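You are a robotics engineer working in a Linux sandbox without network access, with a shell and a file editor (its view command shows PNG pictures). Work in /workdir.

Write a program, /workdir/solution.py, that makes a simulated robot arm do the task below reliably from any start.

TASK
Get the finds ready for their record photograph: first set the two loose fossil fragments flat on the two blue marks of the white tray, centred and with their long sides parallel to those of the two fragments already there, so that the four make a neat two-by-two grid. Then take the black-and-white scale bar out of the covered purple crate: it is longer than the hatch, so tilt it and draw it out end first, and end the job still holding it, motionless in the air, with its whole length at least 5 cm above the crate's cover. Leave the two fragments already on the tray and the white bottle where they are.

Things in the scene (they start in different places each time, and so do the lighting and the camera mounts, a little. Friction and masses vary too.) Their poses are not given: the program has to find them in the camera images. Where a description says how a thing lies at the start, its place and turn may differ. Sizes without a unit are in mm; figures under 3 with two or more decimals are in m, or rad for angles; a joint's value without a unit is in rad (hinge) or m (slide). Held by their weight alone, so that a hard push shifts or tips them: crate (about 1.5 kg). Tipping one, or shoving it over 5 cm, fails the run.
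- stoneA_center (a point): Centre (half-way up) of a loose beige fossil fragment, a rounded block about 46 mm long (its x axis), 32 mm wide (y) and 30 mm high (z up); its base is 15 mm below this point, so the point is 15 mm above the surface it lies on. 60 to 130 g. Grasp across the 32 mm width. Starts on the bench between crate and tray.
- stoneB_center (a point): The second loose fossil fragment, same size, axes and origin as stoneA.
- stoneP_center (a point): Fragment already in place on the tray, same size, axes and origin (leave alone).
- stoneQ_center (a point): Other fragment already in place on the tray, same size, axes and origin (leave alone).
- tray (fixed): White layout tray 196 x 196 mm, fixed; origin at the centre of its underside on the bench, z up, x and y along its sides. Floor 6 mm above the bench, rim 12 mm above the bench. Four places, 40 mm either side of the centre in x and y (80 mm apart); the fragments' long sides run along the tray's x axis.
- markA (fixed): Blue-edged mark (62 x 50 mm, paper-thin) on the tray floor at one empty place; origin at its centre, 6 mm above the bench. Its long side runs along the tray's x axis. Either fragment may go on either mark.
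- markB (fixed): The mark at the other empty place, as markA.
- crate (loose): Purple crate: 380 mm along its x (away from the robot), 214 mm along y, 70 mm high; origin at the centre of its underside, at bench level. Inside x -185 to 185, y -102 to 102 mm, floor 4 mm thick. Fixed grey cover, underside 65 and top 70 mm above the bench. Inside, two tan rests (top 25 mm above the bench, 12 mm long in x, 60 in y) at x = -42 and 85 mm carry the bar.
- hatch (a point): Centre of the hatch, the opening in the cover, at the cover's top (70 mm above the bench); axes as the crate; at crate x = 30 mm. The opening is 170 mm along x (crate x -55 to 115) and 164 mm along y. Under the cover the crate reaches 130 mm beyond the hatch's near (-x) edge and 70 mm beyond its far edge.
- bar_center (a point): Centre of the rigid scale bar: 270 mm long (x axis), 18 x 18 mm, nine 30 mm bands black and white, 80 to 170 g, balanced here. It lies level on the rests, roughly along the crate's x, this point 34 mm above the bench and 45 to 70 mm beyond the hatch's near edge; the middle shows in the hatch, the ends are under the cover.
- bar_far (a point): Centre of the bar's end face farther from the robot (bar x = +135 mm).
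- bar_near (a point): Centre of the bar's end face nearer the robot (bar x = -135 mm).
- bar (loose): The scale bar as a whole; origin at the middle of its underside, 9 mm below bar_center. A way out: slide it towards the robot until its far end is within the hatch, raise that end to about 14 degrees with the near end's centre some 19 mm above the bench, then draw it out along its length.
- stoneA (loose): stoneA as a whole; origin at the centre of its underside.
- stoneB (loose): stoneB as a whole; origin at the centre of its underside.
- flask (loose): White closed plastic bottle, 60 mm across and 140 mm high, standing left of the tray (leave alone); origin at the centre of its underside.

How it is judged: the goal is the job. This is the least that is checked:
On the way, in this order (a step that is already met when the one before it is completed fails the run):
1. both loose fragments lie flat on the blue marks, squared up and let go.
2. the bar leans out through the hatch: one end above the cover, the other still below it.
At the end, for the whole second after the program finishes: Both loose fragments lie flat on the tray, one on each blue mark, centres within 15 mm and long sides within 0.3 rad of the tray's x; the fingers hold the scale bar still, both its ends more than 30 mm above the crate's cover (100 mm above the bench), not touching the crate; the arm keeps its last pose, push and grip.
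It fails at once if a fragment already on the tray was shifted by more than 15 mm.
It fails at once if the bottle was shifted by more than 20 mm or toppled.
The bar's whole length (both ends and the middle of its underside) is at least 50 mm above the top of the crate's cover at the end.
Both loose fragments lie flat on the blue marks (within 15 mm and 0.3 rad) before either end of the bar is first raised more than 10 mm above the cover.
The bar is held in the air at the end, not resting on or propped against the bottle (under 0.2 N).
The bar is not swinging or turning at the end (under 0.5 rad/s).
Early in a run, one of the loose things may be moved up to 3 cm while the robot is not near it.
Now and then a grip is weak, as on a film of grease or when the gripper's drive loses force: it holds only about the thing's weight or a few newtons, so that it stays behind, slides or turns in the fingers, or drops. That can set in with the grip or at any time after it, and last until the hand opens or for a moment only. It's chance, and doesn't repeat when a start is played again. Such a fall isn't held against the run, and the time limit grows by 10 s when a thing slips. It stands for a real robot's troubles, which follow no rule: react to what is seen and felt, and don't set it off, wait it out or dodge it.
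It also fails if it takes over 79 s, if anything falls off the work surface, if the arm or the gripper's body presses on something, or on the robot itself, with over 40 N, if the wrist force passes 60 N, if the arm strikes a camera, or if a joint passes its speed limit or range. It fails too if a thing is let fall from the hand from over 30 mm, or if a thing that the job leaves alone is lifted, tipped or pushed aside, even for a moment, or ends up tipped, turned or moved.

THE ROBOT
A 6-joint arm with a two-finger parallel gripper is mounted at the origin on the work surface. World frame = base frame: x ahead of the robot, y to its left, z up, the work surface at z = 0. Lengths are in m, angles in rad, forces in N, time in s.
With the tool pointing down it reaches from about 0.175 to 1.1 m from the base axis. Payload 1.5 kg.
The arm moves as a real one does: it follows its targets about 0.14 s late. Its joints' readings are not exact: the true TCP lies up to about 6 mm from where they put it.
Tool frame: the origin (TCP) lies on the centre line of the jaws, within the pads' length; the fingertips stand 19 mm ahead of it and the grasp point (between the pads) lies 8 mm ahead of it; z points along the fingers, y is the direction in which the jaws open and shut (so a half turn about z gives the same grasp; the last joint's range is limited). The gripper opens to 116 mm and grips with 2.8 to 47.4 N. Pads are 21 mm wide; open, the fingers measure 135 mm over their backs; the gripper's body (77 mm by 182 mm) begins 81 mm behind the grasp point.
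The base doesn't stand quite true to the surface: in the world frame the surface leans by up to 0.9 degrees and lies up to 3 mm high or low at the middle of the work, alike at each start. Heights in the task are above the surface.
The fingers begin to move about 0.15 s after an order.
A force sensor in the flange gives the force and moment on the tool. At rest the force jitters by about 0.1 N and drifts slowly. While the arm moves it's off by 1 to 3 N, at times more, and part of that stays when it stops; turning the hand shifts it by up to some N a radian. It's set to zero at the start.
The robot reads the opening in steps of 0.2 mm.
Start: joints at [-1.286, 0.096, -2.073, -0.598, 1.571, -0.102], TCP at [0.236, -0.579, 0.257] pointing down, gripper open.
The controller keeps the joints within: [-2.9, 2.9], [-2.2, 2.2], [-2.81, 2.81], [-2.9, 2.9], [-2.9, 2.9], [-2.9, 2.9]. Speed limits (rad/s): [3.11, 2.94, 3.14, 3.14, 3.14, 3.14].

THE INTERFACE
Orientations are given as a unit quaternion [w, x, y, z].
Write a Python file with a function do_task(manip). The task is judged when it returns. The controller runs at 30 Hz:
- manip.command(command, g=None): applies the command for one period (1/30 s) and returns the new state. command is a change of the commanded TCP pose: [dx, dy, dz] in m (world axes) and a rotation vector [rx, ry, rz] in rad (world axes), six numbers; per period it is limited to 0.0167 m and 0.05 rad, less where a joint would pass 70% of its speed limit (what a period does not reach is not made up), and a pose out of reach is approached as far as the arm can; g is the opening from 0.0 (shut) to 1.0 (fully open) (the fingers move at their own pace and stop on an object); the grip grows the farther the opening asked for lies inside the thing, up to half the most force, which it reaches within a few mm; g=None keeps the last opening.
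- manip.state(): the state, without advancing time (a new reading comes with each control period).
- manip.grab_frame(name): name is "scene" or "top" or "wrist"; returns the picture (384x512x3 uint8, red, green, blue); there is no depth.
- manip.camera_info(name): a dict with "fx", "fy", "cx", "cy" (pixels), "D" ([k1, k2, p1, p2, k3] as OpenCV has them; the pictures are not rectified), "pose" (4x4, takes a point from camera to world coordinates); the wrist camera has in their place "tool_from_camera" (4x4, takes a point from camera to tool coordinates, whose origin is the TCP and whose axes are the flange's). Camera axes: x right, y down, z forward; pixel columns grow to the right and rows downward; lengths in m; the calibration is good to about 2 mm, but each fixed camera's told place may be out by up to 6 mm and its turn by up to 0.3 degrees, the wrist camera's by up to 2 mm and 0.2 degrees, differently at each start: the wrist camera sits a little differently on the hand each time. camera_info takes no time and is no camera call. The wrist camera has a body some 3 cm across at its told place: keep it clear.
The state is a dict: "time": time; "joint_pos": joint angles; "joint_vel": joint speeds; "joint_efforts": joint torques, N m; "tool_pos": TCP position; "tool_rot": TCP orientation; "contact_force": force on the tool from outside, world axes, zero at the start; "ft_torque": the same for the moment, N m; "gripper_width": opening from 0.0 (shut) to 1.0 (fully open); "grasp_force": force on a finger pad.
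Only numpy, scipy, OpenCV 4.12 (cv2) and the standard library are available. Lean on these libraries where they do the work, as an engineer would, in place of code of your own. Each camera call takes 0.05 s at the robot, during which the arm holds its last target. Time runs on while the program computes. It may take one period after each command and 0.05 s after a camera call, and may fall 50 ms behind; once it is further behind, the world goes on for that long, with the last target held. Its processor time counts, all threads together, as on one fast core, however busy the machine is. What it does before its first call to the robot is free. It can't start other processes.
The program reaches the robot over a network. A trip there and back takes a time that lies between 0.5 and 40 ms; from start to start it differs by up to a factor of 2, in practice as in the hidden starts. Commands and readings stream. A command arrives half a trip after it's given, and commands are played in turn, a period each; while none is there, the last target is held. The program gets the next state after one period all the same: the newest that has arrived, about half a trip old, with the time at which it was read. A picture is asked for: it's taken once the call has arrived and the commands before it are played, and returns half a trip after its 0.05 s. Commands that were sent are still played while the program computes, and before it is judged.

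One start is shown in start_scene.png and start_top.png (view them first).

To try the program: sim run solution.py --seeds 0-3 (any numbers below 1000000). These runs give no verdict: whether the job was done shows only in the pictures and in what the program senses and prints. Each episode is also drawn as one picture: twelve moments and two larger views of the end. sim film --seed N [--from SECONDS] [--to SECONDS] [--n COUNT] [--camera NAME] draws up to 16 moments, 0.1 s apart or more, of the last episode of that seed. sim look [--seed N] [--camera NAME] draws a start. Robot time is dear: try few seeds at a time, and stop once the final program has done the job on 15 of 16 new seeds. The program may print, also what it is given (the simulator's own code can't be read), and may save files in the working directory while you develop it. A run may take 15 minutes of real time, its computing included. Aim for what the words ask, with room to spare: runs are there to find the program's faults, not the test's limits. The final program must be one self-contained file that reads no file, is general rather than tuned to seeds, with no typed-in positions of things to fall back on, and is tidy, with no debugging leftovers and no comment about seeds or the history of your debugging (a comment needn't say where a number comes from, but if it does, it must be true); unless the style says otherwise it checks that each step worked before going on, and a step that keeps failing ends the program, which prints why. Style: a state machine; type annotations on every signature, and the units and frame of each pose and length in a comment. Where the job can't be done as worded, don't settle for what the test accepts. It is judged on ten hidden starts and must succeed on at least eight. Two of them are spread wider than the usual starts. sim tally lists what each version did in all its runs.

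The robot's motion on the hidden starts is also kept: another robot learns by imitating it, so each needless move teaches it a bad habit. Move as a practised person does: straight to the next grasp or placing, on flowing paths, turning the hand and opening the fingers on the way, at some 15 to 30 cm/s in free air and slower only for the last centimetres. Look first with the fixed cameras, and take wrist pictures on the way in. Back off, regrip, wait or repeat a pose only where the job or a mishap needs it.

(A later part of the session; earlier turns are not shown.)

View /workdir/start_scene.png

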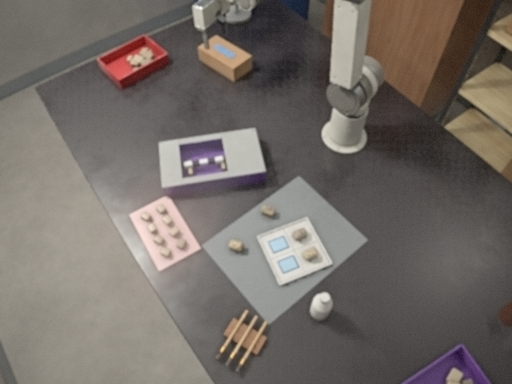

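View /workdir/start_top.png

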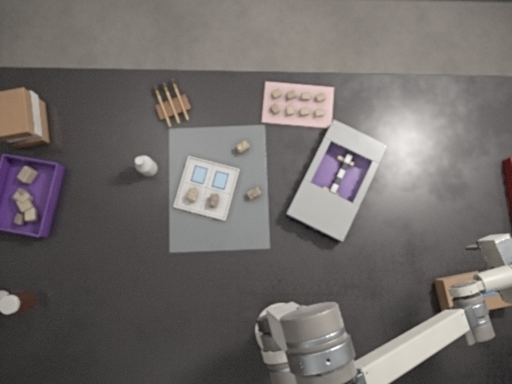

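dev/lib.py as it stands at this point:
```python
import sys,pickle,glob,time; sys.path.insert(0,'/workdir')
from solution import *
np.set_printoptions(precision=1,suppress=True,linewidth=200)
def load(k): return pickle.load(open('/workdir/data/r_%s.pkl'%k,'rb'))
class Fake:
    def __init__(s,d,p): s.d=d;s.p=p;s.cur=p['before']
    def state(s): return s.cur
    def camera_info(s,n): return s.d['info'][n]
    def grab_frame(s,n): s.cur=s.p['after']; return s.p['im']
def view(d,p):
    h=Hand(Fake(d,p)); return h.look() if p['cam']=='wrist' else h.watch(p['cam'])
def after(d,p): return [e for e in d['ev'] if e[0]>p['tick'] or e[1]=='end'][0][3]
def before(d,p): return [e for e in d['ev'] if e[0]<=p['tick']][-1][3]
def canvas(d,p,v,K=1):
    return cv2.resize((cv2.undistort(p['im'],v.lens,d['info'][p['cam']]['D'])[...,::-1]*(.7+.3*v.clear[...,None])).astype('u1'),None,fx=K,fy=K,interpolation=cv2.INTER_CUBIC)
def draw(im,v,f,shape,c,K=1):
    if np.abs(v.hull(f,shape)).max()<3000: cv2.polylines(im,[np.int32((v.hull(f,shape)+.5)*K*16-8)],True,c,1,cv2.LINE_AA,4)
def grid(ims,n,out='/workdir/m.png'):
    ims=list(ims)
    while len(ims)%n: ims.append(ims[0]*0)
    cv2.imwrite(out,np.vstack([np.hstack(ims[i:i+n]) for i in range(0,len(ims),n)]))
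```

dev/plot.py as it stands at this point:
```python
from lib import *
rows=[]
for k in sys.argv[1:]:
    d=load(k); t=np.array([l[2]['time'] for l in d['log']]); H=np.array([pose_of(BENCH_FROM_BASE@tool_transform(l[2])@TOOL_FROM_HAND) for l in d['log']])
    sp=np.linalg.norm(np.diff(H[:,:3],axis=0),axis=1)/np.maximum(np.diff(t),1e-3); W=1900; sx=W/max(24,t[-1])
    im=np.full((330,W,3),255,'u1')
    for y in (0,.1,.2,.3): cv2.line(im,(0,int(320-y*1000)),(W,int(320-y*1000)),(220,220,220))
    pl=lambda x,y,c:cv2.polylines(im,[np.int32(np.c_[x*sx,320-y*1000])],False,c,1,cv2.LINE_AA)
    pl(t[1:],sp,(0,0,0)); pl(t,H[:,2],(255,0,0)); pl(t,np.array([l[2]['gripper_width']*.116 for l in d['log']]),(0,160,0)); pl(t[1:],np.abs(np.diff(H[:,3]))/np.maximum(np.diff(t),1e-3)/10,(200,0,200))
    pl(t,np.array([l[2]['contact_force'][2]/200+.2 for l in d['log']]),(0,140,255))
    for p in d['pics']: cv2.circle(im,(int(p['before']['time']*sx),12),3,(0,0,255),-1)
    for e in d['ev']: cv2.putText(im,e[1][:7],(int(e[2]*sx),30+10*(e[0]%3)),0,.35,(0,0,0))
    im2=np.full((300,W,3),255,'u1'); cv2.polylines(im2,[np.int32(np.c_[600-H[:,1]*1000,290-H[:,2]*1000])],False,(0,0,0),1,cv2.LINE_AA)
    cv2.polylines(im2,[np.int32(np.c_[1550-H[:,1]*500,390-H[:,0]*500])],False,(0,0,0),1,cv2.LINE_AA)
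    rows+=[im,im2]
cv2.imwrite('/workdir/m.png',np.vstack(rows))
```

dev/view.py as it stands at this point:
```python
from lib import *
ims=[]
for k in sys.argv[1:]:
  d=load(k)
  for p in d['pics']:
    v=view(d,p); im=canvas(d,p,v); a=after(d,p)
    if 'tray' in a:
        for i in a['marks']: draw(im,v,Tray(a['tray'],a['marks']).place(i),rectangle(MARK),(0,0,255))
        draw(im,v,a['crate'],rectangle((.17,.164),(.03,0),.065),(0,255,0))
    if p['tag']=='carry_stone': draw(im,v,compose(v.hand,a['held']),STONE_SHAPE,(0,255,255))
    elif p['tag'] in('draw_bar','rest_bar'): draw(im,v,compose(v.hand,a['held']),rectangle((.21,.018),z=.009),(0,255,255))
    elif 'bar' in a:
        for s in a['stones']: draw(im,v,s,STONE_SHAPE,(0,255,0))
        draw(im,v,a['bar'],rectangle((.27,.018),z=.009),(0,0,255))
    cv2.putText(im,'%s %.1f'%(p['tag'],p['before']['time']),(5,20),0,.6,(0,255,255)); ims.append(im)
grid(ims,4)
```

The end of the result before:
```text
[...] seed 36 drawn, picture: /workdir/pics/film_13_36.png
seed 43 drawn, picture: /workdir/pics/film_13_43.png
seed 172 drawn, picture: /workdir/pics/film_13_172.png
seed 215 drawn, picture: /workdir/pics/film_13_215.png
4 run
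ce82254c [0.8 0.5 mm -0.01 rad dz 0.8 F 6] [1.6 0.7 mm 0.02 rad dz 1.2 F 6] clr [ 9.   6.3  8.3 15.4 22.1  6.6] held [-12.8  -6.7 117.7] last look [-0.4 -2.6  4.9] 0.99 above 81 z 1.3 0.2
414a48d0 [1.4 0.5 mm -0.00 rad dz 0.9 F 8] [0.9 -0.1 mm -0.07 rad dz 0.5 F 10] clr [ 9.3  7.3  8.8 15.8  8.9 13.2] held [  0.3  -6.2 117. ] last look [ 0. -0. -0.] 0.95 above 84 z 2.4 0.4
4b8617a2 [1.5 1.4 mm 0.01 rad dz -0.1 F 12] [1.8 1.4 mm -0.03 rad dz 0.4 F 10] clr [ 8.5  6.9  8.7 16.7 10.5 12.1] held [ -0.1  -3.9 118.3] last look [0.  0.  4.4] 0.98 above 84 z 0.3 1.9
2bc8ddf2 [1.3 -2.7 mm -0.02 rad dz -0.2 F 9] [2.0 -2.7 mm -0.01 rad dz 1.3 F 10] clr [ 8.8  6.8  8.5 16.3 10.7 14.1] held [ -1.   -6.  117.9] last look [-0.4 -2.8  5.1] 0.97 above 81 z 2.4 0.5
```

```bash
cd /workdir; cat > dev/trace.py <<'E'
from lib import *
d=load(sys.argv[1]); a,b=map(float,sys.argv[2:4]); fr=d['ev'][-1][3]['crate'] if len(sys.argv)<5 else pose()
for c,g,s in d['log']:
    t=s['time']
    if a<t<b: print('%.2f'%t,relative(fr,pose_of(BENCH_FROM_BASE@tool_transform(s)@TOOL_FROM_HAND))*1e3,s['contact_force'],s['ft_torque']*100,'%.1f %.1f'%(s['gripper_width']*116,s['grasp_force']))
for e in d['ev']:
    if a-1<e[2]<b+3 and 'held' in e[3]: print(e[1],e[2],e[3]['held']*1e3,relative(e[3]['crate'],e[3]['bar'])*1e3)
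E
python3 dev/trace.py ce82254c 18 19.6;  python3 dev/trace.py 414a48d0 17.6 18.6; python3 dev/plot.py 414a48d0 ce82254c; cp m.png m1.png; python3 dev/view.py 414a48d0
```

View /workdir/m.png

View /workdir/m1.png

```text
18.03 [   4.3    0.2   41.3    7.3 -118.1] [ 1.6 -0.3 -0.2] [  2.5 -12.5  -6.6] 32.0 0.0
18.07 [   4.1    0.1   40.8    7.  -118.2] [ 1.9 -0.4  0. ] [  2.6 -12.9  -6.7] 27.9 0.0
18.10 [   4.     0.    40.5    6.8 -118.1] [ 1.8 -0.3  0.3] [  2.3 -12.4  -6.3] 23.6 0.0
18.13 [   4.    -0.1   40.4    6.7 -117.8] [ 1.9 -0.7  0.1] [  2.9 -13.6  -5.7] 19.3 0.0
18.17 [   4.    -0.2   40.4    6.5 -117.5] [ 1.7 -0.3  0. ] [  4.8 -13.4  -7.6] 17.8 23.7
18.20 [   4.    -0.3   40.4    6.4 -117.4] [ 1.9 -0.5  0.1] [  3.9 -13.5  -5.9] 17.8 23.7
18.23 [   4.    -0.3   40.4    6.4 -117.2] [ 1.9 -0.4  0.4] [  5.  -10.5  -5.9] 17.8 23.7
18.32 [   4.    -0.4   40.4    6.2 -116.9] [ 1.4 -0.5  2. ] [ 9.5  0.  -6.5] 17.8 23.7
18.35 [   4.    -0.4   40.4    6.2 -116.8] [ 1.3 -0.1  2.9] [10.2  2.9 -6.4] 17.8 23.7
18.38 [   4.1   -0.4   40.4    6.2 -116.6] [1.1 0.  3.2] [ 9.5  8.  -6.9] 17.8 23.7
18.42 [   4.1   -0.4   40.4    6.2 -116.7] [1.2 0.3 3.4] [12.3  4.7 -7.8] 17.8 23.7
18.45 [   4.1   -0.5   40.4    6.2 -116.6] [1.5 0.3 3.1] [15.6  2.8 -5.6] 17.8 23.7
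18.48 [   4.1   -0.5   40.4    6.1 -116.6] [1.6 0.1 3. ] [15.3 -2.5 -6.4] 17.8 23.7
18.52 [   4.1   -0.5   40.4    6.5 -116.6] [1.8 0.4 2.7] [12.9 -8.5 -8.9] 17.8 23.7
18.55 [   4.    -0.6   40.4    6.6 -116.6] [1.8 0.1 2.4] [ 10.4 -11.9  -6.9] 17.8 23.7
18.58 [   3.9   -0.6   40.6    6.7 -116.6] [ 1.8 -0.7 -1.1] [  2.5 -19.   -5.9] 17.8 23.7
18.62 [   3.3   -0.6   40.9    6.8 -116.9] [ 1.5 -0.4 -1. ] [  1.1 -18.5  -4.2] 17.8 23.7
18.65 [   2.4   -0.5   41.6    6.9 -117.6] [ 2.  -0.3 -1.5] [  1.5 -16.9  -5.8] 17.8 23.7
18.68 [   1.4   -0.5   42.6    7.1 -117.7] [ 1.8 -0.4 -1.2] [  3.6 -16.1  -6.2] 17.8 23.7
18.72 [   0.2   -0.6   43.9    7.2 -116.8] [ 2.1 -0.1 -1. ] [  1.5 -15.2  -5.2] 17.8 23.7
18.75 [  -1.    -0.7   45.3    7.3 -114.7] [ 2.6  0.  -0.7] [  2.1 -18.9  -4.6] 17.8 23.7
18.78 [  -2.8   -0.7   46.4    7.3 -113.2] [ 2.4 -0.3 -0.5] [  0.8 -18.6  -5.4] 17.8 23.7
18.82 [  -5.    -0.6   47.2    7.2 -112.3] [ 2.1 -0.1 -0.8] [  0.3 -16.3  -4.2] 17.8 23.7
18.85 [  -7.7   -0.3   47.6    7.1 -112. ] [ 1.7 -0.3 -1.1] [  2.3 -13.2  -4.6] 17.8 23.7
18.88 [ -10.4   -0.1   48.     6.9 -110.6] [ 1.4 -0.5 -0.9] [  2.9 -13.6  -5.9] 17.8 23.7
18.92 [ -12.8   -0.2   48.4    6.7 -107.9] [ 2.  -0.5 -0.8] [  2.4 -14.4  -7.3] 17.8 23.7
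18.95 [ -15.3   -0.3   48.8    6.5 -104.9] [ 1.6 -0.3 -1.1] [  0.1 -13.   -5.8] 17.8 23.7
18.98 [ -17.9   -0.4   49.     6.4 -102.1] [ 1.3 -0.2 -0.9] [ -0.  -14.8  -5.9] 17.8 23.7
19.02 [-20.4  -0.5  49.1   6.2 -99.2] [ 1.5  0.  -1. ] [  0.7 -12.9  -5.8] 17.8 23.7
19.05 [-22.8  -0.5  49.3   6.2 -95.9] [ 1.7 -0.4 -1. ] [  1.3 -11.5  -5.6] 17.8 23.7
19.08 [-25.   -0.6  49.5   6.1 -91.7] [ 1.6 -0.2 -1.3] [  0.6 -11.6  -6.5] 17.8 23.7
19.12 [-27.   -0.6  49.7   6.1 -86.2] [ 1.7 -0.3 -1.5] [  2.3 -10.   -6.5] 17.8 23.7
19.15 [-28.6  -0.7  50.    6.  -79.4] [ 2.  -0.4 -0.3] [ 2.5 -9.4 -6.1] 17.8 23.7
19.18 [-30.   -0.8  50.3   6.  -71.2] [ 1.8 -0.5 -1.2] [ 1.9 -9.2 -5.2] 17.8 23.7
19.22 [-31.1  -0.9  50.6   6.  -61.6] [ 1.9 -0.5 -0.6] [ 2.4 -7.6 -6.5] 17.8 23.7
19.25 [-31.9  -1.   50.9   6.  -50.8] [ 1.7 -0.2 -1. ] [ 2.3 -7.9 -5. ] 17.8 23.7
19.28 [-32.6  -1.   51.1   5.9 -38.8] [ 1.7 -0.5 -0.8] [ 0.9 -6.9 -5.5] 17.8 23.7
19.32 [-33.1  -1.   51.4   5.9 -26. ] [ 2.1 -0.3 -1. ] [ 3.  -4.8 -5.9] 17.8 23.7
19.35 [-33.4  -1.   51.8   5.7 -12.2] [ 1.8 -0.5 -1.1] [ 1.3 -1.9 -6.8] 17.8 23.7
19.38 [-33.4  -1.1  52.5   5.6   2.3] [ 1.9 -0.3 -0.7] [ 1.8 -1.8 -6.7] 17.8 23.7
19.48 [-33.2  -1.6  54.7   4.6  38.7] [ 1.5 -0.1 -0.2] [ 1.  -1.6 -5.8] 17.8 23.7
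19.51 [-34.   -1.6  54.7   3.5  42.4] [ 1.3 -0.3  0.3] [-1.1  2.2 -7.3] 17.8 23.7
19.54 [-34.5  -1.5  54.4   3.   41.8] [ 1.  -0.2 -1.2] [ 4.   5.  -7.9] 17.8 23.7
19.57 [-34.8  -1.2  54.1   3.   40.3] [ 1.2 -0.3 -0.6] [ 0.  -1.5 -6.9] 17.8 23.7
grip_bar 17.7667 [   1.4    0.   -20.2 1570.8    0. ] [ 3.1 -0.9 34.   8.5  0. ]
draw_bar 18.2833 [  0.    0.   -4.7  -0.  117.2] [ 3.1 -0.9 34.   8.5  0. ]
rest_bar 19.4417 [ -0.6   0.   -9.1  -0.  126.8] [-33.7  -2.8  43.2   7.3 154.5]
reach_bar 20.9417 [ -0.6   0.   -9.1  -0.  126.8] [-34.   -2.9  34.6   7.3   0.1]
17.62 [   5.7  -10.    38.2   18.  -116.1] [-2.5 -2.6  0.6] [ 1.9 -5.5 -2. ] 32.0 0.0
17.65 [   5.7  -10.    37.9   17.9 -116. ] [-2.5 -2.8  0.4] [ 0.2 -6.9 -2. ] 27.9 0.0
17.68 [   5.7  -10.    37.6   17.9 -115.9] [-2.8 -2.7  0.5] [ 1.1 -4.4 -0.4] 23.6 0.0
17.72 [   5.5   -9.8   37.4   17.8 -116. ] [-2.4 -1.4  0.7] [13.4 -9.  -3.4] 19.3 0.1
17.75 [   5.3   -9.8   37.4   17.9 -115.9] [-2.  -2.8  2.1] [ -7.9 -11.7   0.5] 17.8 23.7
17.78 [   5.3   -9.7   37.4   17.9 -115.5] [-1.6 -3.2  2.5] [ -6.1 -14.8  -0. ] 17.8 23.7
17.82 [   5.3   -9.7   37.4   17.8 -115.3] [-1.7 -3.   3.3] [ -6.9 -16.2  -0.2] 17.8 23.7
17.91 [   5.3   -9.7   37.3   17.8 -115.1] [-1.1 -3.   4.7] [-10.7 -22.1   0.2] 17.8 23.7
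17.94 [   5.3   -9.7   37.3   17.9 -115.1] [-1.  -3.1  5.4] [-10.8 -20.9  -0.4] 17.8 23.7
17.98 [   5.3   -9.7   37.3   17.9 -115. ] [-0.8 -3.2  5.8] [-12.1 -23.1   1.2] 17.8 23.7
18.01 [   5.3   -9.7   37.3   17.9 -115. ] [-0.7 -3.1  6.5] [-14.1 -26.1   0.4] 17.8 23.7
18.04 [   5.3   -9.7   37.3   17.8 -115. ] [-0.7 -3.2  6.4] [-13.2 -24.3   0.6] 17.8 23.7
18.07 [   5.3   -9.7   37.3   17.8 -115. ] [-0.7 -3.   6.5] [-13.7 -23.8   0.2] 17.8 23.7
18.11 [   5.3   -9.7   37.3   17.9 -115. ] [-0.9 -3.2  6.6] [-12.9 -23.5   1. ] 17.8 23.7
18.14 [   5.2   -9.7   37.3   18.2 -114.9] [-0.5 -1.7  7.1] [ 14.6 -20.5  -5.3] 17.8 23.7
18.18 [   5.    -9.8   37.4   18.3 -115.1] [-1.5 -2.4  1.8] [  8.9 -13.4  -1.3] 17.8 23.7
18.21 [   4.5   -9.8   37.5   18.5 -115.7] [-1.7 -2.9 -0.9] [  2.6 -15.7  -0.9] 17.8 23.7
18.24 [   3.5   -9.5   37.6   18.6 -117.1] [-2.4 -2.9 -1.9] [  4.  -11.4  -1.4] 17.8 23.7
18.27 [   2.4   -9.2   38.2   18.6 -117.6] [-2.9 -2.5 -2. ] [ 6.1 -9.8 -2.6] 17.8 23.7
18.31 [   1.6   -9.3   39.1   18.1 -117.1] [-3.7 -2.6 -0.7] [ 2.  -4.9 -1.2] 17.8 23.7
18.34 [   1.3   -9.4   39.3   17.6 -116.9] [-3.1 -2.5 -0.9] [ 0.8 -4.8 -1.8] 17.8 23.7
18.38 [   1.2   -9.3   39.2   17.6 -116.9] [-2.6 -2.2 -1.6] [ 4.7 -6.2 -1.9] 17.8 23.7
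18.41 [   1.3   -9.4   39.3   17.6 -116.8] [-2.  -2.8 -1.3] [  1.4 -10.2  -0.8] 17.8 23.7
18.44 [   1.3   -9.3   39.3   17.6 -116.8] [-2.4 -2.6 -1.5] [  2.2 -10.9  -1.8] 17.8 23.7
18.48 [   1.2   -9.3   39.2   17.6 -116.8] [-2.4 -2.4 -1.4] [ 4.2 -9.3 -1.3] 17.8 23.7
18.51 [   1.3   -9.3   39.2   17.6 -116.8] [-2.2 -2.8 -1.1] [ -1.1 -10.    0.9] 17.8 23.7
18.54 [   1.2   -9.1   38.9   17.5 -116.8] [-2.3 -2.3 -1.4] [  4.8 -10.7  -1.8] 17.8 23.7
18.57 [   1.2   -9.    38.6   17.5 -117.1] [-2.3 -2.8 -1.4] [  3.5 -10.3  -1.4] 17.8 23.7
grip_bar 17.35 [  0.8   0.  -20.1  -0.    0. ] [ 3.3 -6.3 34.  17.9  0. ]
draw_bar 17.875 [ -0.4  -0.   -3.4   0.  115.3] [ 3.3 -6.3 34.  17.9  0. ]
rest_bar 18.2417 [ -0.4  -0.   -3.4   0.  115.3] [ 2.3 -9.5 34.3 19.  -1.8]
reach_bar 19.0083 [ -0.4  -0.   -3.4   0.  115.3] [ 0.2 -9.  34.  17.9 -1.1]
grip_bar 21.3417 [ -0.4  -0.   -3.4   0.  115.3] [-0.3 -8.6 34.  18.4  0. ]
```

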